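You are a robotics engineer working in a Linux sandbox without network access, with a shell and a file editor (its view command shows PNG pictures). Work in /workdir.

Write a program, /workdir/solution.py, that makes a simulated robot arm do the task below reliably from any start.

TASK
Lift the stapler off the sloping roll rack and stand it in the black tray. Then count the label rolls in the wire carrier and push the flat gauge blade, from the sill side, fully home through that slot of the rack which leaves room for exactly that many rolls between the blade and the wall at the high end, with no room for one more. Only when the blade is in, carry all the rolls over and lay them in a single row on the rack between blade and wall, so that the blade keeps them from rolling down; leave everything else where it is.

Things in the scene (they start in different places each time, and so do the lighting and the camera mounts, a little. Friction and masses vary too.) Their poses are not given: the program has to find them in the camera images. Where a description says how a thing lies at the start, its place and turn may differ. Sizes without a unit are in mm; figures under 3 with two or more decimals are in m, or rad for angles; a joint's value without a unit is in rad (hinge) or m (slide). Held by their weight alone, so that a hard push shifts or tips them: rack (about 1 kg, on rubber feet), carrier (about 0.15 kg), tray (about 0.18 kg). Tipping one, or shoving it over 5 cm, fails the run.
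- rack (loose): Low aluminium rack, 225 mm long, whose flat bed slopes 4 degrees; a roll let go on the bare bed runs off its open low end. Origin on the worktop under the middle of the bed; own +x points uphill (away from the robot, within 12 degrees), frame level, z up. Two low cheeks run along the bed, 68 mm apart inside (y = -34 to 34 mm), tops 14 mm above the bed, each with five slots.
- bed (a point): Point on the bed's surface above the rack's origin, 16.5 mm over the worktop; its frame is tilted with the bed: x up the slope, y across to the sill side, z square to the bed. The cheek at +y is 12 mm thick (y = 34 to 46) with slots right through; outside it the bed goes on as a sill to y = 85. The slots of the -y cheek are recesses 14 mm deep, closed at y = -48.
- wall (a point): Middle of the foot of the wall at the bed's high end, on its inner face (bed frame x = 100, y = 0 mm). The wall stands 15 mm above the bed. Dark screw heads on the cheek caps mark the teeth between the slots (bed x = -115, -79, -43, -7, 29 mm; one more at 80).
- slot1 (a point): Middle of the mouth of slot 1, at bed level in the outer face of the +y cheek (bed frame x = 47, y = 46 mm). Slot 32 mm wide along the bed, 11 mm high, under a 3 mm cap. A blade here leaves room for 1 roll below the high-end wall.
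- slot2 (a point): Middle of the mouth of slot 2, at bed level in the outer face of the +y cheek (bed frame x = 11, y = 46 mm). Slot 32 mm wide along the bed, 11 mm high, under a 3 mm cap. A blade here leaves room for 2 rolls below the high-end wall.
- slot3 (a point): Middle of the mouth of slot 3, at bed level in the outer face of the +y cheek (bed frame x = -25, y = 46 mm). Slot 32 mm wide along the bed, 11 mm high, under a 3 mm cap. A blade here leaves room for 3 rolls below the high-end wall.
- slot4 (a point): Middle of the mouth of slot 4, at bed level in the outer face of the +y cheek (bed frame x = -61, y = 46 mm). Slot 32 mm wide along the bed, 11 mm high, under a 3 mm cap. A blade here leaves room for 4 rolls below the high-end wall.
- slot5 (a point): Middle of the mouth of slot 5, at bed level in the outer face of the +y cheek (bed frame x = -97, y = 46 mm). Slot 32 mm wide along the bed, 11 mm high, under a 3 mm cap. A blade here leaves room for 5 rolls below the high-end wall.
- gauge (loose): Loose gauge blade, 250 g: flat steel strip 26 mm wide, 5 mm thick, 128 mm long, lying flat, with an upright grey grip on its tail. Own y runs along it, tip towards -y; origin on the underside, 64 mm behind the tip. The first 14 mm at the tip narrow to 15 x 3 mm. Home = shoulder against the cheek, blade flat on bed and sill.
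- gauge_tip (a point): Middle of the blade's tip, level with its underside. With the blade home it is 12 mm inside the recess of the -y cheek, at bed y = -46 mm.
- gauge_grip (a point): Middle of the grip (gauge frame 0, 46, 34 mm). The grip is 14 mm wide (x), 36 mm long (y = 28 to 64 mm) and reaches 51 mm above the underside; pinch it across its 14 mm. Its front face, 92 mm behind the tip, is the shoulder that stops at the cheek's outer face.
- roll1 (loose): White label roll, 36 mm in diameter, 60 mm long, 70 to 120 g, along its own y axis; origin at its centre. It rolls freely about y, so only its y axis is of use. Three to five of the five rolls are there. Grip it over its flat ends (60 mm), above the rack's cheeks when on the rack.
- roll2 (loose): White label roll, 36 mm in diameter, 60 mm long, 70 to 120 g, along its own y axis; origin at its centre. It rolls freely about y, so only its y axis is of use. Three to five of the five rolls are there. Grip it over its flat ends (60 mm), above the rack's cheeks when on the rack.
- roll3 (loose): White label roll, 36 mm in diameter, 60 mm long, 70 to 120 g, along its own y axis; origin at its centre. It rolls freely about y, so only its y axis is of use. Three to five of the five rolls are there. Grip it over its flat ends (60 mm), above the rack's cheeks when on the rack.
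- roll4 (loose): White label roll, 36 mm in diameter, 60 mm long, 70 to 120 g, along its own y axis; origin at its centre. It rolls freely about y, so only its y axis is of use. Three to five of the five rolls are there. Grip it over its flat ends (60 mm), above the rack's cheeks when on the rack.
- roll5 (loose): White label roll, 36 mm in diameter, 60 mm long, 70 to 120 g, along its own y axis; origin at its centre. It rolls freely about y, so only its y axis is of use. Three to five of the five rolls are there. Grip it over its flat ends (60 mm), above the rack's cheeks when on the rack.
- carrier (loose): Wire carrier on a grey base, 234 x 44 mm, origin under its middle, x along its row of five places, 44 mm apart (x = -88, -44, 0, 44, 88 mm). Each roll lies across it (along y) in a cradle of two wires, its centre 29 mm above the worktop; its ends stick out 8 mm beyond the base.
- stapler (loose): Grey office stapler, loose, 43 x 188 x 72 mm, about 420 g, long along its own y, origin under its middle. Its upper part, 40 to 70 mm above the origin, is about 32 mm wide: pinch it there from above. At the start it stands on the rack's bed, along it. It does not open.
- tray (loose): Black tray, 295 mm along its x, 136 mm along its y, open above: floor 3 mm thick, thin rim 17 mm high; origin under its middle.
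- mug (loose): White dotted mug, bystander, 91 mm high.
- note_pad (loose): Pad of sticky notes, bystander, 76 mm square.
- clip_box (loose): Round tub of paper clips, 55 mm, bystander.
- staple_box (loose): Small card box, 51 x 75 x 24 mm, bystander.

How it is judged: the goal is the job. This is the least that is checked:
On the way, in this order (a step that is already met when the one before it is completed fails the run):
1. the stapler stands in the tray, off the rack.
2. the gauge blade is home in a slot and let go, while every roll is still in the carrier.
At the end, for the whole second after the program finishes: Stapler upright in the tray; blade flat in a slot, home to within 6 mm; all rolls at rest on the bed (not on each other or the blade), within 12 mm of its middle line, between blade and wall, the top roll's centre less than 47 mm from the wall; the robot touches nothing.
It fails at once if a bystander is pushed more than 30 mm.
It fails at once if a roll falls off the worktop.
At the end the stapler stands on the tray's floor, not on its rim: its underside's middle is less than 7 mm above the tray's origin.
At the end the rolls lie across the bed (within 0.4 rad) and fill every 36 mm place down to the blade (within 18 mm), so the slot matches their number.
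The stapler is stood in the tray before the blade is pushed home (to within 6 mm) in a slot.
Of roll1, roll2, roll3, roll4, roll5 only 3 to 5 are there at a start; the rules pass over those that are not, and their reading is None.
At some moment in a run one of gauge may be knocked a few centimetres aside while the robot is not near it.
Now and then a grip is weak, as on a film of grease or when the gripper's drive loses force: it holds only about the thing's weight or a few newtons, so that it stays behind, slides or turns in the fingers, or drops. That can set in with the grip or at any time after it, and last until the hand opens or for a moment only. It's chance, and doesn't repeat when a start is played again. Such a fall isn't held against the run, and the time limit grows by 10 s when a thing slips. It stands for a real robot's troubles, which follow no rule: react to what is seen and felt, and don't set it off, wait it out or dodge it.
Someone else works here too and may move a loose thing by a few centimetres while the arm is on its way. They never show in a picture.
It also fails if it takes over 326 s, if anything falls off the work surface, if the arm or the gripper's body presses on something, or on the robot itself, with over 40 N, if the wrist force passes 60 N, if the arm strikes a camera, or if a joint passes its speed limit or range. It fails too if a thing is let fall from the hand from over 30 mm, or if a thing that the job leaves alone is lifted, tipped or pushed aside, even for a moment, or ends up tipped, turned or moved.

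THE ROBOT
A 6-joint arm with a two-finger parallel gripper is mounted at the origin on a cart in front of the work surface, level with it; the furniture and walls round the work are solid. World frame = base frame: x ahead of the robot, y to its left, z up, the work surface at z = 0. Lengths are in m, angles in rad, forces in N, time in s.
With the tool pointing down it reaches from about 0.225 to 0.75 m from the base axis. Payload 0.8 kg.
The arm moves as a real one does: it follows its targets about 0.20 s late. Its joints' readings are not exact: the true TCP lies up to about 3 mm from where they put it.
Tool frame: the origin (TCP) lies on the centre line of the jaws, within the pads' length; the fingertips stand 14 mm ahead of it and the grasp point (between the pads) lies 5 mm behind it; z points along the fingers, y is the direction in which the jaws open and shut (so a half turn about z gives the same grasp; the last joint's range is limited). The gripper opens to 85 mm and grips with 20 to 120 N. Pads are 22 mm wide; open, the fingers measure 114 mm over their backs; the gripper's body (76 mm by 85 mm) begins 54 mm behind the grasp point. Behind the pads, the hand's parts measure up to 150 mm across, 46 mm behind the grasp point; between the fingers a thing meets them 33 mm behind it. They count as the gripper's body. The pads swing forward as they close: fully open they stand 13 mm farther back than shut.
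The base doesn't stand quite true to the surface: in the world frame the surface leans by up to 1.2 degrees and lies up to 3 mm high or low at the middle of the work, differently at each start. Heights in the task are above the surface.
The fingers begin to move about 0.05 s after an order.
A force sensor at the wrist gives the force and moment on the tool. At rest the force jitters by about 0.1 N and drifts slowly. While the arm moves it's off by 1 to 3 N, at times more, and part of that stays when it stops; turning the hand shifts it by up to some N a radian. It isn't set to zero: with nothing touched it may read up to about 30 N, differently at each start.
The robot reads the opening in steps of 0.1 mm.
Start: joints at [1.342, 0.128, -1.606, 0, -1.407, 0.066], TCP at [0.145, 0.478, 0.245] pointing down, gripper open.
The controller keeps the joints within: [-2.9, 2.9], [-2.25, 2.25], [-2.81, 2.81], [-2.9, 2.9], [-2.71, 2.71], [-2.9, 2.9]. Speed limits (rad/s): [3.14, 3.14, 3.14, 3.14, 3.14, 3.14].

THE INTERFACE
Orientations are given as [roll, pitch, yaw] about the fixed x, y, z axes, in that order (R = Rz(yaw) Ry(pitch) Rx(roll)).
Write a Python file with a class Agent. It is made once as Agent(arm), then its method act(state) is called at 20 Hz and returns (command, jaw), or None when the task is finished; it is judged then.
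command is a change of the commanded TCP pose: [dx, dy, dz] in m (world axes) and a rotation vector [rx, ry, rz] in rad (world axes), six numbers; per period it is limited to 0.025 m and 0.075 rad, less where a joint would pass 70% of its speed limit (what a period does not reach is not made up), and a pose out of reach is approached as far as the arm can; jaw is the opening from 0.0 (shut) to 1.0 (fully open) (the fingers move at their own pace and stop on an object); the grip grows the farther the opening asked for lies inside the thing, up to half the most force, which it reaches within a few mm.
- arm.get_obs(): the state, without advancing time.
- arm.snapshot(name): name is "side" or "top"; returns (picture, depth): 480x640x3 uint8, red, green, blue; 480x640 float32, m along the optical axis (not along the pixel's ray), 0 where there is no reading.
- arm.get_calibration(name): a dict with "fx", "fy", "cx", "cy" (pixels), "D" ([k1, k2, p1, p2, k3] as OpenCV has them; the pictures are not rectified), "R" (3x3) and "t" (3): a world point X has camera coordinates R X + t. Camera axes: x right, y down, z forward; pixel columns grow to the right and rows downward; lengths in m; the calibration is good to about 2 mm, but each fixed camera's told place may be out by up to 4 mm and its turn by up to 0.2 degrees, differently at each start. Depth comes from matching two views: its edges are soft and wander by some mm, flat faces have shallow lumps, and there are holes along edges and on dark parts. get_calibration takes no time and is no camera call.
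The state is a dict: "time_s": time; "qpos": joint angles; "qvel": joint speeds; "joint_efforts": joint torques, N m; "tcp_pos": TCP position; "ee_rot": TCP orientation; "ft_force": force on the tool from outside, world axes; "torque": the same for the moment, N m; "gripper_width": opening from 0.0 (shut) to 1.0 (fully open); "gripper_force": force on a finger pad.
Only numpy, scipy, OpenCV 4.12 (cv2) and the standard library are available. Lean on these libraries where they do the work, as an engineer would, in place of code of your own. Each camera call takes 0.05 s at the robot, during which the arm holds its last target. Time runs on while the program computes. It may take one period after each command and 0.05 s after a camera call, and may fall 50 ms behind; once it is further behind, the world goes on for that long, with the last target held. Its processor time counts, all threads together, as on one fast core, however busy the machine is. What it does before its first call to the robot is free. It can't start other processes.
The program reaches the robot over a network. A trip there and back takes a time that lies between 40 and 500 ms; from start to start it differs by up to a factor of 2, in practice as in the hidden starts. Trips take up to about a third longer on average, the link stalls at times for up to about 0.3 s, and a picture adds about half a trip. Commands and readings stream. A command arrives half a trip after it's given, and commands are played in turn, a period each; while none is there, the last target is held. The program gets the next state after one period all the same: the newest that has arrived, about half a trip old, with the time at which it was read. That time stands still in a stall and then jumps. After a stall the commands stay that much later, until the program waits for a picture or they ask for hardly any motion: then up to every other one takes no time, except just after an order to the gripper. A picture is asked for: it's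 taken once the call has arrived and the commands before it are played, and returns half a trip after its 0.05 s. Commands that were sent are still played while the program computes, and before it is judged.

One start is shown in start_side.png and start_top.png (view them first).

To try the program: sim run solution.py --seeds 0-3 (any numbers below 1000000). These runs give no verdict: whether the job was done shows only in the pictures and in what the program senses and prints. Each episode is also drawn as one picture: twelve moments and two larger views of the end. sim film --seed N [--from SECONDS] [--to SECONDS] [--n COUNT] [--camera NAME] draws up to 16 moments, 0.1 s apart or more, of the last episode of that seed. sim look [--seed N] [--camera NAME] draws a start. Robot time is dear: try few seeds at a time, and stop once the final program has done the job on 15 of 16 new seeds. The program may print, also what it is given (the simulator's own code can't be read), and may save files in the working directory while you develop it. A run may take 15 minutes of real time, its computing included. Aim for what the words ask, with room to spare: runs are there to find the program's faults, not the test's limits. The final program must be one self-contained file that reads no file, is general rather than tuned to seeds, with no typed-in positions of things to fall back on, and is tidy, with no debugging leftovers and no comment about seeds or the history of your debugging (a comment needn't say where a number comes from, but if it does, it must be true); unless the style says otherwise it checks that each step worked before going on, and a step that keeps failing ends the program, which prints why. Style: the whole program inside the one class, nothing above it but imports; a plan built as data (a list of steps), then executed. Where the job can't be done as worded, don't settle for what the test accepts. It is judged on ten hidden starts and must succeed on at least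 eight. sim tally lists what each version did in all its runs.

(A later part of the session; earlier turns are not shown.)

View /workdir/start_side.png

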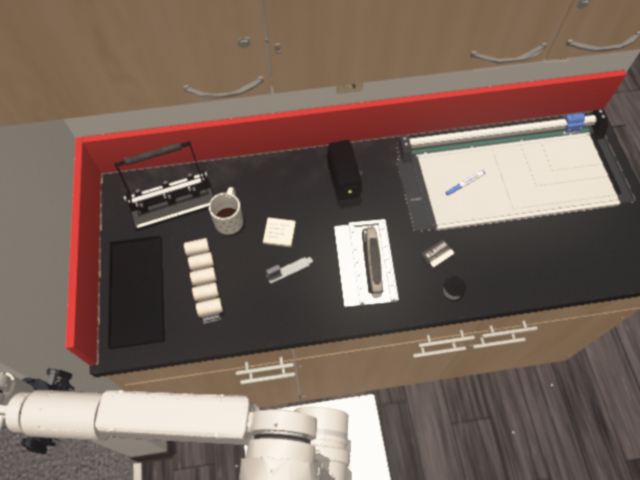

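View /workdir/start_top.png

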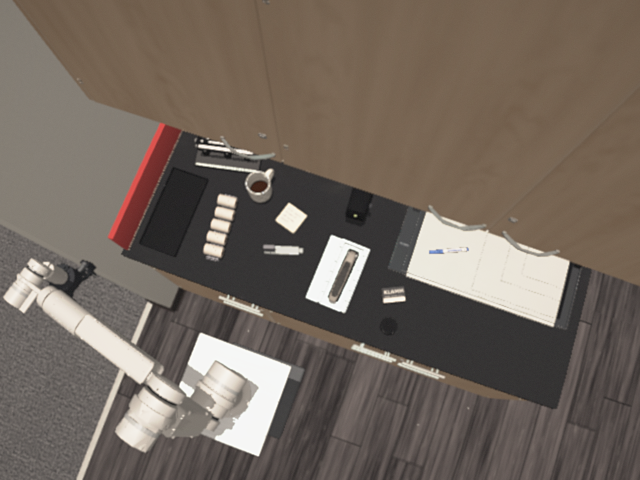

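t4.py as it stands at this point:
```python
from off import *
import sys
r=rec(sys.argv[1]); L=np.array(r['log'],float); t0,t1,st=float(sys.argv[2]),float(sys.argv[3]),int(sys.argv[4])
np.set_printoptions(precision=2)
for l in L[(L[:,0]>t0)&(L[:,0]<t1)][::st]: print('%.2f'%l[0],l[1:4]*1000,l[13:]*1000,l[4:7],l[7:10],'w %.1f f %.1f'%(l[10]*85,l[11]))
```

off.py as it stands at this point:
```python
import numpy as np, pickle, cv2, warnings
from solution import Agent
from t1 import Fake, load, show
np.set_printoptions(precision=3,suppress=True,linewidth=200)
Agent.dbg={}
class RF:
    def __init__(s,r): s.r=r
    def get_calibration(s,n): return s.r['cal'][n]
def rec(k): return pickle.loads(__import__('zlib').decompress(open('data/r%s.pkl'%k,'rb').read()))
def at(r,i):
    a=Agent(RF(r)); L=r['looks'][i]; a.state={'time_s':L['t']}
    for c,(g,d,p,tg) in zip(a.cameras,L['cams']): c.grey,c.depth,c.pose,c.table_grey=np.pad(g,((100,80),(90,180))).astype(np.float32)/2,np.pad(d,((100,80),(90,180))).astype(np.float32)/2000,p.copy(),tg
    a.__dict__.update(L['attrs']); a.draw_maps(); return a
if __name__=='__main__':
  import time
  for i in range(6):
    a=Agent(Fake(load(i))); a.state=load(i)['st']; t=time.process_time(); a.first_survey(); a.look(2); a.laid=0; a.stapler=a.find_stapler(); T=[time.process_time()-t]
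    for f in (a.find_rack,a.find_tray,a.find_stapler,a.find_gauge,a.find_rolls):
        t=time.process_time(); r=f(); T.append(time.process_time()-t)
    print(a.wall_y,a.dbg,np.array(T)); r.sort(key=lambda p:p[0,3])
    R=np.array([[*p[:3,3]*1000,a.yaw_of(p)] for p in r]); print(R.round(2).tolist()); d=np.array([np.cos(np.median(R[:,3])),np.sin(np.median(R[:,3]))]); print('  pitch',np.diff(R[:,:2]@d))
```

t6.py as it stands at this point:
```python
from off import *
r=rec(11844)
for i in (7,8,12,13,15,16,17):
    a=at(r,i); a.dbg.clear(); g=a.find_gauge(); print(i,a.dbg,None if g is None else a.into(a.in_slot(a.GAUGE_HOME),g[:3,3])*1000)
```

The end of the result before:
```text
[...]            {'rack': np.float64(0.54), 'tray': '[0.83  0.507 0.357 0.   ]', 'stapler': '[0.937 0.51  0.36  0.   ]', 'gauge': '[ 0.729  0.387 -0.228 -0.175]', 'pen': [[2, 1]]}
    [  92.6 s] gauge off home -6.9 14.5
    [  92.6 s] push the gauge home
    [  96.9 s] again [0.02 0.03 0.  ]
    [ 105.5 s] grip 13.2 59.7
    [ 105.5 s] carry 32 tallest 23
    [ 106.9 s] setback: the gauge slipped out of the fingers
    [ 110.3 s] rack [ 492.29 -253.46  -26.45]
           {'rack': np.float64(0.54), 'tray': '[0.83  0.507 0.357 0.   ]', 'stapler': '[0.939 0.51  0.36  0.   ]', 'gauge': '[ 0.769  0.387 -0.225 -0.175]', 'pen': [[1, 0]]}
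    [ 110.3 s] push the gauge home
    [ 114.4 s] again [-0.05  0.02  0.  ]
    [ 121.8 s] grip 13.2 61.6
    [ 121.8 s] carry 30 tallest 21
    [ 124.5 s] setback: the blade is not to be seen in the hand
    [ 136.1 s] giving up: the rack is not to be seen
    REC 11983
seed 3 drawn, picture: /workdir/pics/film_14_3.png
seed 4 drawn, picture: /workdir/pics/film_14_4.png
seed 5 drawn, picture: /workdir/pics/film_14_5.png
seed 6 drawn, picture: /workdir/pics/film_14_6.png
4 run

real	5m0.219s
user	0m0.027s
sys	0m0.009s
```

```bash
cd /workdir; echo push6; python3 t4.py 11983 69.5 87 4; echo seat4; python3 t4.py 17238 98.5 102 2;  python3 t4.py 17238 106 110 3; echo g3; python3 t4.py 29091 62 65.5 2
```

```bash
cd /workdir; cat > t6.py <<'E'
from off import *
r=rec(29091)
print([(i,round(L['t'],1)) for i,L in enumerate(r['looks'])])
ims=[]
for i in (0,1,5,6,7,8):
    a=at(r,i); a.dbg.clear(); print(i,np.array(a.match_rack(a.seen)),a.rack if a.rack is None else a.rack[:2,3])
    if i>1:
        a.stapler=a.find_stapler(); print([p[:3,3] for p in a.find_rolls()],a.dbg)
    ims.append(show(a))
a=at(r,0); g=a.match_rack(a.seen)
for c in a.cameras: print(a.fit_outline([c],a.bed_frame,g,lambda c:a.RACK_EDGES))
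cv2.imwrite('pics/a.png',np.vstack([ims[0],ims[2],ims[3]]))
E
python3 t6.py
```

View /workdir/pics/a.png

```text
push6
69.55 [400.89 -79.48  41.65] [400.93 -79.45  40.85] [-3.65  7.73 -0.73] [0.22 0.16 0.12] w 13.2 f 60.3
69.74 [401.03 -79.51  41.42] [400.84 -79.44  42.08] [-4.05  8.12  1.37] [0.09 0.27 0.1 ] w 13.2 f 60.6
69.95 [401.16 -79.54  41.25] [400.71 -79.43  43.95] [-4.38  8.11  3.59] [-0.01  0.32  0.05] w 13.2 f 60.9
70.14 [400.5  -79.43  42.02] [400.71 -79.43  43.95] [-3.32  6.87 -0.86] [0.27 0.12 0.14] w 13.2 f 60.3
70.34 [400.18 -79.38  43.13] [400.71 -79.43  43.95] [-3.37  7.24 -1.2 ] [0.27 0.13 0.13] w 13.2 f 60.3
70.54 [400.14 -79.38  43.42] [400.71 -79.43  43.95] [-3.5   7.29 -1.4 ] [0.27 0.13 0.12] w 13.2 f 60.3
70.75 [400.44 -79.41  43.72] [400.71 -79.43  43.95] [-3.66  7.3  -1.59] [0.27 0.14 0.11] w 13.2 f 60.3
70.94 [400.63 -79.44  43.87] [400.69 -79.83  43.95] [-3.89  7.25 -1.59] [0.28 0.16 0.12] w 13.2 f 60.3
71.14 [400.64 -79.43  43.91] [400.61 -81.43  43.95] [-3.69  7.34 -1.64] [0.29 0.15 0.13] w 13.2 f 60.3
71.34 [400.74 -80.06  44.07] [400.58 -82.06  43.95] [-3.61  7.58 -1.5 ] [0.28 0.15 0.12] w 13.2 f 60.3
71.55 [400.78 -81.36  44.28] [400.51 -83.35  43.95] [-3.49  7.75 -1.55] [0.28 0.13 0.13] w 13.2 f 60.3
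71.73 [400.72 -82.42  44.32] [400.46 -84.41  43.95] [-3.27  7.46 -1.78] [0.28 0.15 0.14] w 13.2 f 60.3
71.94 [400.55 -83.55  44.06] [400.4  -85.55  43.95] [-3.28  7.3  -1.8 ] [0.28 0.14 0.13] w 13.2 f 60.3
72.14 [400.44 -84.68  43.98] [400.35 -86.68  43.95] [-3.56  7.95 -1.46] [0.29 0.15 0.14] w 13.2 f 60.3
72.34 [400.4  -85.76  43.96] [400.29 -87.75  43.95] [-3.41  7.41 -1.61] [0.29 0.13 0.13] w 13.2 f 60.3
72.54 [400.35 -86.87  43.95] [400.24 -88.87  43.95] [-3.06  7.39 -1.97] [0.28 0.15 0.15] w 13.2 f 60.3
72.73 [400.26 -87.93  43.94] [400.19 -89.93  43.95] [-3.5   7.87 -1.31] [0.26 0.13 0.15] w 13.2 f 60.3
72.93 [400.24 -89.02  43.95] [400.13 -91.02  43.95] [-3.71  7.78 -1.65] [0.29 0.13 0.12] w 13.2 f 60.3
73.13 [400.15 -90.1   43.95] [400.08 -92.1   43.95] [-3.03  7.96 -1.58] [0.29 0.14 0.15] w 13.2 f 60.3
73.34 [400.12 -91.26  43.95] [400.02 -93.26  43.95] [-3.75  7.68 -1.58] [0.27 0.14 0.13] w 13.2 f 60.3
73.53 [400.08 -92.28  43.95] [399.97 -94.28  43.95] [-3.42  7.63 -1.5 ] [0.27 0.13 0.12] w 13.2 f 60.3
73.75 [399.99 -93.47  43.95] [399.91 -95.47  43.95] [-3.31  7.54 -1.46] [0.29 0.15 0.14] w 13.2 f 60.3
73.94 [399.97 -94.49  43.95] [399.86 -96.48  43.95] [-3.9   7.69 -1.39] [0.28 0.15 0.14] w 13.2 f 60.3
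74.15 [399.89 -95.63  43.95] [399.81 -97.49  43.95] [-3.5   7.54 -1.47] [0.28 0.15 0.14] w 13.2 f 60.3
74.35 [399.86 -96.69  43.95] [399.75 -98.68  43.95] [-3.5   7.79 -1.61] [0.29 0.15 0.13] w 13.2 f 60.3
74.55 [399.77 -97.74  43.95] [399.7  -99.74  43.95] [-3.4   7.81 -1.79] [0.28 0.16 0.13] w 13.2 f 60.3
74.74 [399.74 -98.79  43.95] [ 399.65 -100.79   43.95] [-3.37  7.23 -1.58] [0.28 0.13 0.13] w 13.2 f 60.3
74.93 [399.67 -99.84  43.95] [ 399.59 -101.84   43.95] [-3.28  7.46 -1.69] [0.29 0.15 0.13] w 13.2 f 60.3
75.14 [ 399.64 -100.98   43.95] [ 399.54 -102.97   43.95] [-3.44  7.46 -1.59] [0.29 0.14 0.13] w 13.2 f 60.3
75.35 [ 399.56 -102.08   43.95] [ 399.48 -104.08   43.95] [-3.92  7.4  -1.65] [0.27 0.15 0.13] w 13.2 f 60.3
75.55 [ 399.52 -103.18   43.95] [ 399.43 -105.17   43.95] [-3.86  7.18 -1.36] [0.28 0.14 0.15] w 13.2 f 60.3
75.73 [ 399.46 -104.17   43.96] [ 399.38 -106.17   43.95] [-3.71  7.78 -2.03] [0.29 0.17 0.13] w 13.2 f 60.3
75.94 [ 399.41 -105.32   43.95] [ 399.32 -107.32   43.95] [-3.28  7.79 -1.71] [0.28 0.15 0.14] w 13.2 f 60.3
76.14 [ 399.34 -106.36   43.95] [ 399.32 -107.4    43.95] [-3.44  7.73 -1.89] [0.3  0.14 0.14] w 13.2 f 60.3
76.34 [ 399.32 -107.23   43.95] [ 399.32 -107.4    43.95] [-3.41  7.49 -1.78] [0.28 0.14 0.15] w 13.2 f 60.3
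76.54 [ 399.32 -107.4    43.95] [ 399.22 -109.4    43.95] [-3.49  7.47 -1.8 ] [0.28 0.13 0.13] w 13.2 f 60.3
76.75 [ 399.31 -107.55   43.96] [ 399.06 -112.55   43.95] [-3.86  7.83 -1.9 ] [0.31 0.15 0.14] w 13.2 f 60.3
76.95 [ 399.18 -110.21   43.96] [ 398.93 -115.2    43.95] [-3.25  7.08 -1.93] [0.28 0.15 0.13] w 13.2 f 60.3
77.15 [ 399.02 -112.78   43.94] [ 398.8  -117.78   43.95] [-3.34  7.93 -1.56] [0.29 0.15 0.12] w 13.2 f 60.3
77.33 [ 398.92 -115.41   43.95] [ 398.67 -120.4    43.95] [-3.61  7.43 -1.15] [0.28 0.14 0.14] w 13.2 f 60.3
77.55 [ 398.76 -118.26   43.95] [ 398.53 -123.25   43.95] [-3.66  7.56 -1.67] [0.3  0.14 0.14] w 13.2 f 60.3
77.73 [ 398.65 -120.74   43.95] [ 398.41 -125.73   43.95] [-2.97  7.94 -1.96] [0.29 0.14 0.15] w 13.2 f 60.3
77.95 [ 398.5  -123.64   43.95] [ 398.26 -128.63   43.95] [-3.64  7.26 -1.31] [0.28 0.14 0.13] w 13.2 f 60.3
78.14 [ 398.37 -126.23   43.95] [ 398.13 -131.23   43.95] [-3.54  7.27 -1.8 ] [0.28 0.14 0.14] w 13.2 f 60.3
78.35 [ 398.24 -129.02   43.95] [ 397.99 -134.01   43.95] [-3.52  7.01 -2.2 ] [0.28 0.14 0.13] w 13.2 f 60.3
78.55 [ 398.1  -131.75   43.95] [ 397.86 -136.74   43.95] [-3.48  7.95 -1.93] [0.28 0.13 0.12] w 13.2 f 60.3
78.75 [ 397.96 -134.39   43.95] [ 397.73 -139.38   43.95] [-3.23  7.89 -1.89] [0.29 0.14 0.15] w 13.2 f 60.3
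78.94 [ 397.84 -137.     43.95] [ 397.6  -142.     43.95] [-3.62  6.71 -1.04] [0.25 0.13 0.15] w 13.2 f 60.3
79.15 [ 397.7  -139.79   43.95] [ 397.46 -144.78   43.95] [-3.59  7.91 -1.84] [0.29 0.14 0.14] w 13.2 f 60.3
79.35 [ 397.56 -142.52   43.95] [ 397.32 -147.51   43.95] [-3.45  7.54 -1.85] [0.28 0.16 0.12] w 13.2 f 60.3
79.54 [ 397.44 -145.08   43.95] [ 397.19 -150.08   43.95] [-3.74  7.56 -1.84] [0.3  0.14 0.14] w 13.2 f 60.3
79.75 [ 397.3  -147.95   43.95] [ 397.05 -152.94   43.95] [-3.65  7.75 -1.3 ] [0.28 0.13 0.14] w 13.2 f 60.3
79.95 [ 397.16 -150.58   43.95] [ 396.92 -155.57   43.95] [-3.39  7.59 -1.7 ] [0.28 0.13 0.14] w 13.2 f 60.3
80.15 [ 397.02 -153.29   43.94] [ 396.79 -158.28   43.95] [-3.58  7.29 -1.35] [0.28 0.13 0.14] w 13.2 f 60.3
80.34 [ 396.9  -155.82   43.95] [ 396.66 -160.82   43.95] [-3.34  7.91 -1.09] [0.27 0.16 0.12] w 13.2 f 60.3
80.55 [ 396.76 -158.68   43.95] [ 396.53 -163.33   43.95] [-3.74  7.89 -1.65] [0.28 0.14 0.13] w 13.2 f 60.3
80.75 [ 396.62 -161.3    43.95] [ 396.53 -163.33   43.95] [-3.35  7.22 -1.23] [0.27 0.13 0.13] w 13.2 f 60.3
80.94 [ 396.54 -163.03   43.94] [ 396.53 -163.33   43.95] [-3.32  7.37 -1.7 ] [0.27 0.13 0.12] w 13.2 f 60.3
81.14 [ 396.52 -163.29   43.95] [ 396.52 -163.63   43.95] [-3.17  7.57 -1.81] [0.27 0.14 0.13] w 13.2 f 60.3
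81.35 [ 396.54 -163.31   43.96] [ 396.46 -164.81   43.95] [-3.3   7.67 -1.9 ] [0.29 0.15 0.14] w 13.2 f 60.3
81.55 [ 396.52 -163.92   43.96] [ 396.43 -165.42   43.95] [-3.53  7.29 -1.56] [0.28 0.11 0.15] w 13.2 f 60.3
81.74 [ 396.45 -164.77   43.95] [ 396.39 -166.27   43.95] [-3.62  7.42 -1.83] [0.29 0.14 0.14] w 13.2 f 60.3
81.95 [ 396.4  -165.58   43.95] [ 396.35 -167.08   43.95] [-3.46  7.65 -1.65] [0.28 0.16 0.13] w 13.2 f 60.3
82.15 [ 396.37 -166.42   43.95] [ 396.31 -167.92   43.95] [-3.34  7.67 -1.87] [0.29 0.16 0.14] w 13.2 f 60.3
82.35 [ 396.33 -167.23   43.95] [ 396.27 -168.73   43.95] [-3.39  7.73 -1.85] [0.29 0.12 0.14] w 13.2 f 60.3
82.55 [ 396.29 -168.05   43.95] [ 396.23 -169.55   43.95] [-3.22  7.42 -1.84] [0.28 0.14 0.15] w 13.2 f 60.3
82.74 [ 396.25 -168.84   43.95] [ 396.19 -170.34   43.95] [-3.41  7.56 -1.74] [0.27 0.14 0.14] w 13.2 f 60.3
82.94 [ 396.21 -169.66   43.95] [ 396.15 -171.16   43.95] [-3.37  7.57 -1.76] [0.29 0.14 0.14] w 13.2 f 60.3
83.15 [ 396.17 -170.52   43.95] [ 396.1  -172.02   43.95] [-3.21  7.63 -1.93] [0.28 0.14 0.16] w 13.2 f 60.3
83.35 [ 396.12 -171.34   43.95] [ 396.06 -172.84   43.95] [-3.4   7.48 -1.35] [0.28 0.14 0.15] w 13.2 f 60.3
83.54 [ 396.08 -172.12   43.95] [ 396.02 -173.62   43.95] [-3.41  7.4  -1.84] [0.27 0.13 0.14] w 13.2 f 60.3
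83.75 [ 396.04 -172.98   43.95] [ 395.98 -174.48   43.95] [-3.78  7.59 -1.64] [0.26 0.14 0.12] w 13.2 f 60.3
83.94 [ 396.   -173.76   43.95] [ 395.94 -175.26   43.95] [-3.34  7.49 -1.83] [0.29 0.15 0.12] w 13.2 f 60.3
84.15 [ 395.96 -174.62   43.95] [ 395.9  -176.12   43.95] [-3.44  7.42 -1.79] [0.29 0.13 0.14] w 13.2 f 60.3
84.34 [ 395.92 -175.39   43.94] [ 395.86 -176.89   43.95] [-2.98  7.44 -1.76] [0.29 0.14 0.15] w 13.2 f 60.3
84.54 [ 395.88 -176.22   43.95] [ 395.82 -177.72   43.95] [-3.29  7.21 -1.89] [0.28 0.13 0.13] w 13.2 f 60.3
84.75 [ 395.84 -177.06   43.95] [ 395.78 -178.56   43.95] [-3.47  7.61 -1.79] [0.28 0.13 0.14] w 13.2 f 60.3
84.94 [ 395.8  -177.84   43.95] [ 395.74 -179.34   43.95] [-3.38  7.84 -1.74] [0.29 0.13 0.13] w 13.2 f 60.3
85.15 [ 395.76 -178.69   43.95] [ 395.7  -180.18   43.95] [-3.57  7.55 -1.89] [0.27 0.13 0.14] w 13.2 f 60.3
85.34 [ 395.71 -178.96   43.87] [ 395.68 -180.46   43.95] [-3.19 10.27 -1.15] [0.8  0.1  0.17] w 13.2 f 60.3
85.54 [ 395.63 -179.49   43.81] [ 395.66 -180.99   43.95] [-3.47 10.78 -0.98] [0.93 0.14 0.18] w 13.2 f 60.3
85.74 [ 395.54 -180.11   43.82] [ 395.63 -181.62   43.95] [-3.31 10.75 -1.47] [0.88 0.1  0.19] w 13.2 f 60.3
85.95 [ 395.43 -180.97   43.82] [ 395.58 -182.48   43.95] [-3.92 10.31 -1.64] [0.89 0.19 0.16] w 13.2 f 60.3
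86.14 [ 395.38 -181.72   43.81] [ 395.54 -183.23   43.95] [-4.1  10.46 -1.44] [0.87 0.24 0.15] w 13.2 f 60.2
86.35 [ 395.47 -182.61   43.89] [ 395.5  -184.11   43.95] [-4.02 10.83 -1.61] [0.88 0.22 0.18] w 13.2 f 60.2
86.54 [ 395.48 -183.41   43.92] [ 395.49 -184.31   43.95] [-4.46 10.59 -1.84] [0.88 0.23 0.17] w 13.2 f 60.2
86.75 [ 395.5  -184.22   43.94] [ 395.51 -184.01   43.95] [-4.15 10.35 -1.62] [0.88 0.25 0.17] w 13.2 f 60.2
86.95 [ 395.49 -184.35   43.95] [ 395.53 -184.01   43.56] [-4.21 10.53 -1.75] [0.87 0.23 0.16] w 13.2 f 60.2
seat4
98.54 [386.77 238.8   47.3 ] [386.74 238.9   44.3 ] [-6.27  2.48 -1.96] [ 0.08  0.15 -0.06] w 85.0 f 0.0
98.62 [386.77 238.79  46.61] [386.74 238.9   43.61] [-6.11  2.62 -1.73] [ 0.08  0.15 -0.06] w 85.0 f 0.0
98.74 [386.77 238.78  45.62] [386.74 238.9   42.62] [-5.73  2.39 -1.58] [ 0.08  0.15 -0.07] w 85.0 f 0.0
98.84 [386.78 238.77  44.8 ] [386.74 238.9   41.8 ] [-5.57  2.75 -1.9 ] [ 0.09  0.14 -0.06] w 85.0 f 0.0
98.93 [386.78 238.77  44.1 ] [386.74 238.9   41.1 ] [-5.87  2.54 -1.51] [ 0.09  0.16 -0.06] w 85.0 f 0.0
99.04 [386.79 238.78  43.17] [386.74 238.9   40.17] [-6.05  2.78 -1.49] [ 0.09  0.16 -0.06] w 85.0 f 0.0
99.13 [386.76 238.78  42.39] [386.74 238.9   39.39] [-5.48  2.39 -1.84] [ 0.08  0.16 -0.06] w 85.0 f 0.0
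99.13 [386.76 238.78  42.39] [386.74 238.9   39.39] [-5.48  2.39 -1.84] [ 0.08  0.16 -0.06] w 85.0 f 0.0
99.33 [386.77 238.78  40.85] [386.74 238.9   39.  ] [-5.87  2.7  -1.74] [ 0.1   0.14 -0.05] w 85.0 f 0.0
99.42 [386.75 238.76  40.37] [386.74 238.9   39.  ] [-5.74  2.45 -1.82] [ 0.09  0.14 -0.05] w 85.0 f 0.0
99.53 [386.79 238.79  39.88] [386.74 238.9   39.  ] [-5.92  2.67 -2.24] [ 0.11  0.14 -0.08] w 85.0 f 0.0
99.63 [386.78 238.77  39.42] [386.74 238.9   39.  ] [-5.87  2.89 -1.84] [ 0.09  0.17 -0.06] w 85.0 f 0.0
99.74 [386.76 238.76  39.13] [386.74 238.9   39.  ] [-6.09  2.83 -1.89] [ 0.1   0.16 -0.07] w 85.0 f 0.0
99.84 [386.78 238.77  39.06] [386.74 238.9   39.  ] [-5.9   2.86 -2.11] [ 0.1   0.15 -0.05] w 82.7 f 0.0
99.93 [386.79 238.78  39.04] [386.74 238.9   39.  ] [-6.04  2.8  -1.81] [ 0.09  0.17 -0.07] w 70.6 f 0.0
100.03 [387.01 238.99  39.4 ] [386.74 238.9   39.  ] [-6.58  4.05 12.44] [ 0.26  0.34 -0.06] w 58.2 f 61.0
100.14 [387.02 239.06  39.5 ] [386.74 238.9   39.  ] [-7.96  1.7   6.95] [-0.16  0.56 -0.07] w 58.1 f 62.0
100.24 [387.02 239.06  39.5 ] [386.74 238.9   43.4 ] [-7.98  1.6   6.94] [-0.16  0.56 -0.07] w 58.1 f 62.0
100.34 [387.02 239.06  39.5 ] [386.74 238.9   54.92] [-8.08  1.77  7.02] [-0.15  0.57 -0.07] w 58.1 f 62.0
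100.43 [387.02 239.05  39.5 ] [386.74 238.9   69.16] [-7.68  1.9   6.43] [-0.1   0.47 -0.07] w 58.1 f 62.1
100.54 [386.38 238.62  40.59] [386.74 238.9   80.69] [-5.81  3.08 -3.63] [ 0.12  0.13 -0.07] w 58.1 f 64.2
100.56 [386.05 238.39  41.17] [386.74 238.9   85.09] [-6.41  2.23 -3.99] [ 0.09  0.14 -0.06] w 58.1 f 64.2
100.73 [385.89 238.46  58.51] [386.74 238.9   85.09] [-5.96  2.5  -2.91] [ 0.1   0.14 -0.06] w 58.1 f 64.2
100.83 [387.   239.37  69.63] [386.74 238.9   85.09] [-7.59  3.23 -1.72] [ 0.1   0.15 -0.07] w 58.1 f 64.2
100.93 [386.8  239.29  75.68] [386.74 238.9   85.09] [-6.52  2.94 -3.3 ] [ 0.09  0.14 -0.07] w 58.1 f 64.2
101.03 [386.49 239.12  80.87] [386.74 238.9   85.09] [-5.14  1.77 -3.14] [ 0.08  0.17 -0.07] w 58.8 f 33.0
101.14 [386.67 239.28  83.75] [388.44 235.65  85.09] [-5.64  2.89 -3.16] [ 0.13  0.15 -0.07] w 58.4 f 38.9
101.24 [386.44 239.11  84.36] [393.49 226.03  85.09] [-5.89  2.33 -3.13] [ 0.08  0.15 -0.06] w 57.6 f 64.1
101.34 [386.47 238.94  84.6 ] [401.69 210.4   85.09] [-6.12  2.43 -3.18] [ 0.11  0.16 -0.07] w 57.6 f 64.1
101.43 [387.46 237.48  84.91] [412.73 189.37  85.08] [-5.54  2.46 -2.31] [ 0.09  0.18 -0.06] w 57.6 f 64.1
101.54 [391.34 231.14  85.61] [426.17 163.75  85.08] [-5.79  3.22 -2.79] [ 0.17  0.16 -0.07] w 57.6 f 64.1
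101.63 [397.02 220.51  85.57] [441.51 134.51  85.08] [-6.81  2.38 -3.27] [ 0.15  0.17 -0.05] w 57.6 f 64.1
101.73 [405.85 203.72  85.46] [458.15 102.79  85.08] [-5.54  2.89 -3.  ] [ 0.13  0.17 -0.06] w 57.6 f 64.1
101.83 [416.3  184.04  85.59] [475.46  69.81  85.07] [-7.72  3.58 -4.16] [ 0.13  0.18 -0.07] w 57.6 f 64.1
101.94 [431.79 153.67  85.51] [492.77  36.82  85.07] [-7.63  4.6  -5.  ] [ 0.12  0.19 -0.06] w 57.6 f 64.1
106.04 [ 518.9  -233.64   66.88] [ 518.76 -233.62   66.76] [-5.76  2.5  -2.94] [ 0.09  0.21 -0.05] w 57.6 f 64.1
106.17 [ 518.82 -233.66   66.81] [ 518.81 -233.63   65.96] [-5.91  2.62 -3.12] [ 0.1   0.21 -0.06] w 57.6 f 64.1
106.33 [ 518.78 -233.66   66.79] [ 518.89 -233.64   64.79] [-5.67  2.51 -2.95] [ 0.11  0.21 -0.04] w 57.6 f 64.1
106.49 [ 518.92 -233.73   66.68] [ 518.9  -233.65   64.68] [-6.06  2.73 -2.95] [ 0.1   0.22 -0.07] w 57.6 f 64.1
106.63 [ 519.09 -233.79   66.15] [ 518.94 -233.65   64.13] [-6.15  2.   -3.1 ] [ 0.11  0.22 -0.06] w 57.6 f 64.1
106.78 [ 518.93 -233.73   65.18] [ 519.   -233.66   63.17] [-6.03  2.51 -3.1 ] [ 0.1   0.21 -0.06] w 57.6 f 64.1
106.93 [ 518.96 -233.73   64.56] [ 519.05 -233.67   62.56] [-5.42  2.89 -3.26] [ 0.12  0.21 -0.06] w 57.6 f 64.1
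107.09 [ 518.97 -233.73   63.57] [ 519.11 -233.68   61.57] [-5.74  2.86 -3.09] [ 0.12  0.21 -0.05] w 57.6 f 64.1
107.24 [ 519.   -233.74   62.82] [ 519.17 -233.69   60.82] [-6.04  3.05 -3.43] [ 0.11  0.22 -0.05] w 57.6 f 64.1
107.38 [ 519.07 -233.72   62.01] [ 519.22 -233.7    60.01] [-6.06  2.67 -3.08] [ 0.1   0.21 -0.06] w 57.6 f 64.1
107.53 [ 519.11 -233.74   61.21] [ 519.28 -233.71   59.22] [-6.09  2.88 -3.52] [ 0.11  0.22 -0.06] w 57.6 f 64.1
107.69 [ 519.17 -233.75   60.33] [ 519.34 -233.72   58.33] [-5.47  3.03 -3.25] [ 0.12  0.21 -0.07] w 57.6 f 64.1
107.83 [ 519.22 -233.77   59.63] [ 519.39 -233.73   57.63] [-5.9   2.94 -3.38] [ 0.11  0.22 -0.05] w 57.6 f 64.1
107.99 [ 519.29 -233.79   58.68] [ 519.45 -233.74   56.69] [-5.89  2.55 -3.11] [ 0.09  0.24 -0.06] w 57.6 f 64.1
108.14 [ 519.33 -233.8    57.89] [ 519.51 -233.75   55.9 ] [-6.03  2.57 -3.22] [ 0.1   0.22 -0.06] w 57.6 f 64.1
108.28 [ 519.39 -233.82   57.1 ] [ 519.56 -233.76   55.1 ] [-6.04  2.86 -3.2 ] [ 0.1   0.22 -0.08] w 57.6 f 64.1
108.43 [ 519.43 -233.82   56.28] [ 519.62 -233.77   54.28] [-5.72  2.62 -3.1 ] [ 0.11  0.19 -0.05] w 57.6 f 64.1
108.55 [ 519.48 -233.85   55.67] [ 519.66 -233.77   53.68] [-5.8   2.83 -2.77] [ 0.12  0.23 -0.06] w 57.6 f 64.1
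108.55 [ 519.48 -233.85   55.67] [ 519.66 -233.77   53.68] [-5.8   2.83 -2.77] [ 0.12  0.23 -0.06] w 57.6 f 64.1
108.88 [ 519.55 -233.86   54.11] [ 519.74 -233.79   52.48] [-6.16  2.88 -3.06] [ 0.11  0.21 -0.05] w 57.6 f 64.1
109.03 [ 519.61 -233.89   53.88] [ 519.78 -233.8    51.89] [-6.29  2.76 -2.69] [ 0.11  0.22 -0.04] w 57.6 f 64.1
109.18 [ 519.66 -233.91   53.39] [ 519.82 -233.8    51.39] [-6.39  2.56 -2.91] [ 0.08  0.23 -0.07] w 57.6 f 64.1
109.34 [ 519.68 -233.9    52.31] [ 519.89 -233.81   50.33] [-6.07  2.94 -3.19] [ 0.12  0.22 -0.06] w 57.6 f 64.1
109.48 [ 519.71 -233.91   51.71] [ 519.93 -233.82   49.71] [-6.03  2.85 -3.04] [ 0.11  0.21 -0.06] w 57.6 f 64.1
109.64 [ 519.84 -233.97   51.3 ] [ 519.82 -233.8    51.3 ] [-6.97  3.67  2.02] [ 0.27  0.39 -0.05] w 57.6 f 64.6
109.78 [ 519.96 -234.     51.23] [ 519.82 -233.8    51.3 ] [-8.39  4.59  6.92] [ 0.49  0.63 -0.04] w 57.6 f 65.1
109.94 [ 520.13 -234.06   50.76] [ 519.82 -233.8    51.3 ] [-5.78  3.07 -2.05] [ 0.11  0.2  -0.06] w 64.6 f 0.0
g3
62.03 [391.1   78.86  39.09] [391.1   78.88  36.09] [1.85 0.16 0.44] [ 0.01 -0.02 -0.02] w 60.0 f 0.0
62.12 [391.11  78.86  38.31] [391.1   78.88  35.31] [ 1.71 -0.06  0.3 ] [ 0.01 -0.01 -0.02] w 60.0 f 0.0
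62.23 [391.1   78.86  37.45] [391.1   78.88  34.45] [ 2.15 -0.3   0.28] [ 0.01 -0.03  0.  ] w 60.0 f 0.0
62.33 [391.11  78.87  36.55] [391.1   78.88  33.55] [ 1.69  0.53 -0.06] [ 0.01 -0.01 -0.02] w 60.0 f 0.0
62.43 [391.1   78.87  35.71] [391.1   78.88  32.71] [2.19 0.44 0.37] [ 0.02 -0.01 -0.02] w 60.0 f 0.0
62.52 [391.11  78.88  34.95] [391.1   78.88  31.95] [1.96 0.39 0.42] [ 0.   -0.01 -0.02] w 60.0 f 0.0
62.63 [391.11  78.85  34.01] [391.1   78.88  31.01] [1.82 0.27 0.41] [-0.   -0.   -0.01] w 60.0 f 0.0
62.73 [391.11  78.86  33.16] [391.1   78.88  31.  ] [1.94 0.42 0.1 ] [-0.   -0.01 -0.01] w 60.0 f 0.0
62.83 [391.1   78.86  32.35] [391.1   78.88  31.  ] [ 1.82 -0.01  0.39] [ 0.01 -0.02 -0.02] w 60.0 f 0.0
62.93 [391.09  78.86  31.58] [391.1   78.88  31.  ] [2.31 0.81 0.31] [ 0.01 -0.02 -0.03] w 60.0 f 0.0
63.02 [391.06  78.85  31.23] [391.1   78.88  31.  ] [1.4  0.37 0.44] [-0.   -0.01 -0.01] w 60.0 f 0.0
63.12 [391.1   78.86  31.09] [391.1   78.88  31.  ] [1.6  0.28 0.31] [-0.01 -0.01 -0.02] w 60.0 f 0.0
63.23 [391.13  78.87  31.07] [391.1   78.88  31.  ] [1.62 0.34 0.42] [ 0.01 -0.01 -0.01] w 49.3 f 0.0
63.33 [391.13  78.88  31.05] [391.1   78.88  31.  ] [1.74 0.4  0.36] [ 0.02  0.01 -0.02] w 34.3 f 0.0
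63.43 [391.13  78.87  31.04] [391.1   78.88  31.  ] [1.69 0.54 0.41] [ 0.01 -0.02 -0.03] w 19.4 f 0.0
63.52 [391.4   78.94  31.19] [391.1   78.88  31.  ] [0.75 1.23 6.77] [0.14 0.16 0.01] w 13.2 f 61.1
63.63 [391.4   78.94  31.2 ] [391.1   78.88  32.03] [0.86 1.13 7.05] [0.08 0.17 0.  ] w 13.2 f 61.1
63.73 [391.4   78.94  31.19] [391.1   78.88  39.68] [1.04 0.97 7.1 ] [ 0.08  0.15 -0.02] w 13.2 f 61.1
63.83 [391.4   78.93  31.18] [391.1   78.88  52.07] [1.66 1.05 4.88] [0.06 0.01 0.01] w 13.2 f 60.9
63.92 [391.09  78.84  31.4 ] [391.1   78.88  64.45] [ 2.39  0.58 -1.55] [ 0.03 -0.07  0.02] w 13.7 f 19.5
64.03 [389.37  78.32  35.9 ] [391.1   78.88  72.1 ] [ 3.05 -0.79 -4.44] [ 0.16 -0.02 -0.02] w 12.9 f 65.3
64.13 [389.47  78.28  45.74] [391.1   78.88  73.13] [ 4.19 -1.05 -1.26] [ 0.08  0.04 -0.02] w 12.9 f 64.2
64.22 [390.74  78.6   56.86] [391.1   78.88  73.13] [ 3.18 -0.59 -3.44] [ 0.08  0.01 -0.03] w 12.9 f 64.2
64.33 [391.59  78.79  66.49] [391.1   78.88  73.13] [ 2.9  -0.84 -1.98] [ 0.09  0.   -0.01] w 12.9 f 64.2
64.43 [391.61  78.77  71.13] [391.26  78.62  73.13] [ 1.93 -0.48 -1.6 ] [ 0.08  0.01 -0.01] w 12.9 f 64.2
64.53 [391.09  78.68  72.16] [392.51  76.57  73.13] [ 2.    0.03 -2.17] [ 0.08  0.01 -0.02] w 12.9 f 64.2
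64.63 [390.88  78.63  72.46] [394.95  72.56  73.13] [ 2.16  0.19 -2.14] [ 0.08  0.04 -0.03] w 12.9 f 64.2
64.73 [391.06  78.53  72.72] [398.48  66.78  73.13] [ 1.34  0.62 -2.41] [ 0.1   0.02 -0.03] w 12.9 f 64.2
64.83 [392.19  77.26  73.32] [402.91  59.5   73.13] [ 1.19  0.32 -2.4 ] [ 0.1   0.02 -0.01] w 12.9 f 64.2
64.93 [394.3   74.19  73.6 ] [408.06  51.06  73.13] [ 1.23  1.43 -2.43] [ 0.11  0.02 -0.01] w 12.9 f 64.2
65.03 [397.22  69.37  73.57] [413.66  41.86  73.13] [ 2.2   0.81 -2.2 ] [ 0.1   0.03 -0.01] w 12.9 f 64.3
65.13 [401.13  63.01  73.56] [419.48  32.33  73.13] [ 1.04  0.47 -2.  ] [ 0.1   0.02 -0.03] w 12.9 f 64.4
65.23 [405.84  55.34  73.57] [425.22  22.9   73.13] [ 1.08  0.8  -3.47] [ 0.11 -0.   -0.03] w 12.9 f 64.4
65.26 [407.12  53.26  73.57] [430.63  14.03  73.13] [ 0.79  0.74 -3.09] [ 0.1  0.  -0. ] w 12.9 f 64.4
65.43 [416.7   37.62  73.58] [435.45   6.12  73.13] [ 1.26 -0.66 -2.13] [ 0.05 -0.04 -0.03] w 12.9 f 64.4
```

```text
[(0, 0.0), (1, 4.8), (2, 14.8), (3, 18.1), (4, 30.4), (5, 39.5), (6, 39.5), (7, 43.8), (8, 43.8), (9, 49.8), (10, 49.8), (11, 52.2), (12, 56.6), (13, 66.9), (14, 69.1), (15, 69.1), (16, 94.1), (17, 98.2), (18, 102.5), (19, 106.3), (20, 110.6), (21, 114.7), (22, 119.3), (23, 123.4), (24, 127.7)]
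0 [ 0.501 -0.225  0.07 ] None
1 [ 0.519 -0.225  0.07 ] [ 0.502 -0.225]
5 [ 0.498 -0.225  0.07 ] [ 0.502 -0.225]
[array([0.416, 0.172, 0.029]), array([0.504, 0.162, 0.029]), array([0.593, 0.158, 0.029]), array([0.46 , 0.163, 0.029]), array([0.549, 0.16 , 0.029]), array([0.389, 0.062, 0.029])] {'rack': np.float64(0.56), 'stapler': array([0.966, 0.465, 0.363, 0.   ]), 'rolls': [0.96, 0.96, 0.94, 0.93, 0.93, 0.66, 0.26]}
6 [ 0.519 -0.225  0.07 ] [ 0.502 -0.225]
[array([0.416, 0.172, 0.029]), array([0.504, 0.162, 0.029]), array([0.593, 0.158, 0.029]), array([0.46 , 0.163, 0.029]), array([0.549, 0.16 , 0.029])] {'rack': np.float64(0.55), 'stapler': array([0.966, 0.465, 0.363, 0.   ]), 'rolls': [0.96, 0.96, 0.94, 0.94, 0.9, 0.61]}
7 [ 0.498 -0.225  0.07 ] [ 0.502 -0.225]
[array([0.416, 0.172, 0.029]), array([0.46 , 0.163, 0.029]), array([0.504, 0.162, 0.029]), array([0.593, 0.158, 0.029]), array([0.549, 0.16 , 0.029])] {'rack': np.float64(0.55), 'stapler': array([0.952, 0.465, 0.363, 0.   ]), 'rolls': [0.97, 0.96, 0.96, 0.95, 0.93, 0.63]}
8 [ 0.498 -0.225  0.07 ] [ 0.502 -0.225]
[array([0.416, 0.172, 0.029]), array([0.504, 0.162, 0.029]), array([0.46 , 0.163, 0.029]), array([0.593, 0.158, 0.029]), array([0.549, 0.16 , 0.029]), array([0.396, 0.075, 0.029])] {'rack': np.float64(0.56), 'stapler': array([ 0.951,  0.465,  0.363, -0.052]), 'rolls': [0.96, 0.96, 0.95, 0.94, 0.92, 0.67, 0.24]}
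[ 0.503 -0.224  0.031]
[ 0.501 -0.225  0.034]
```

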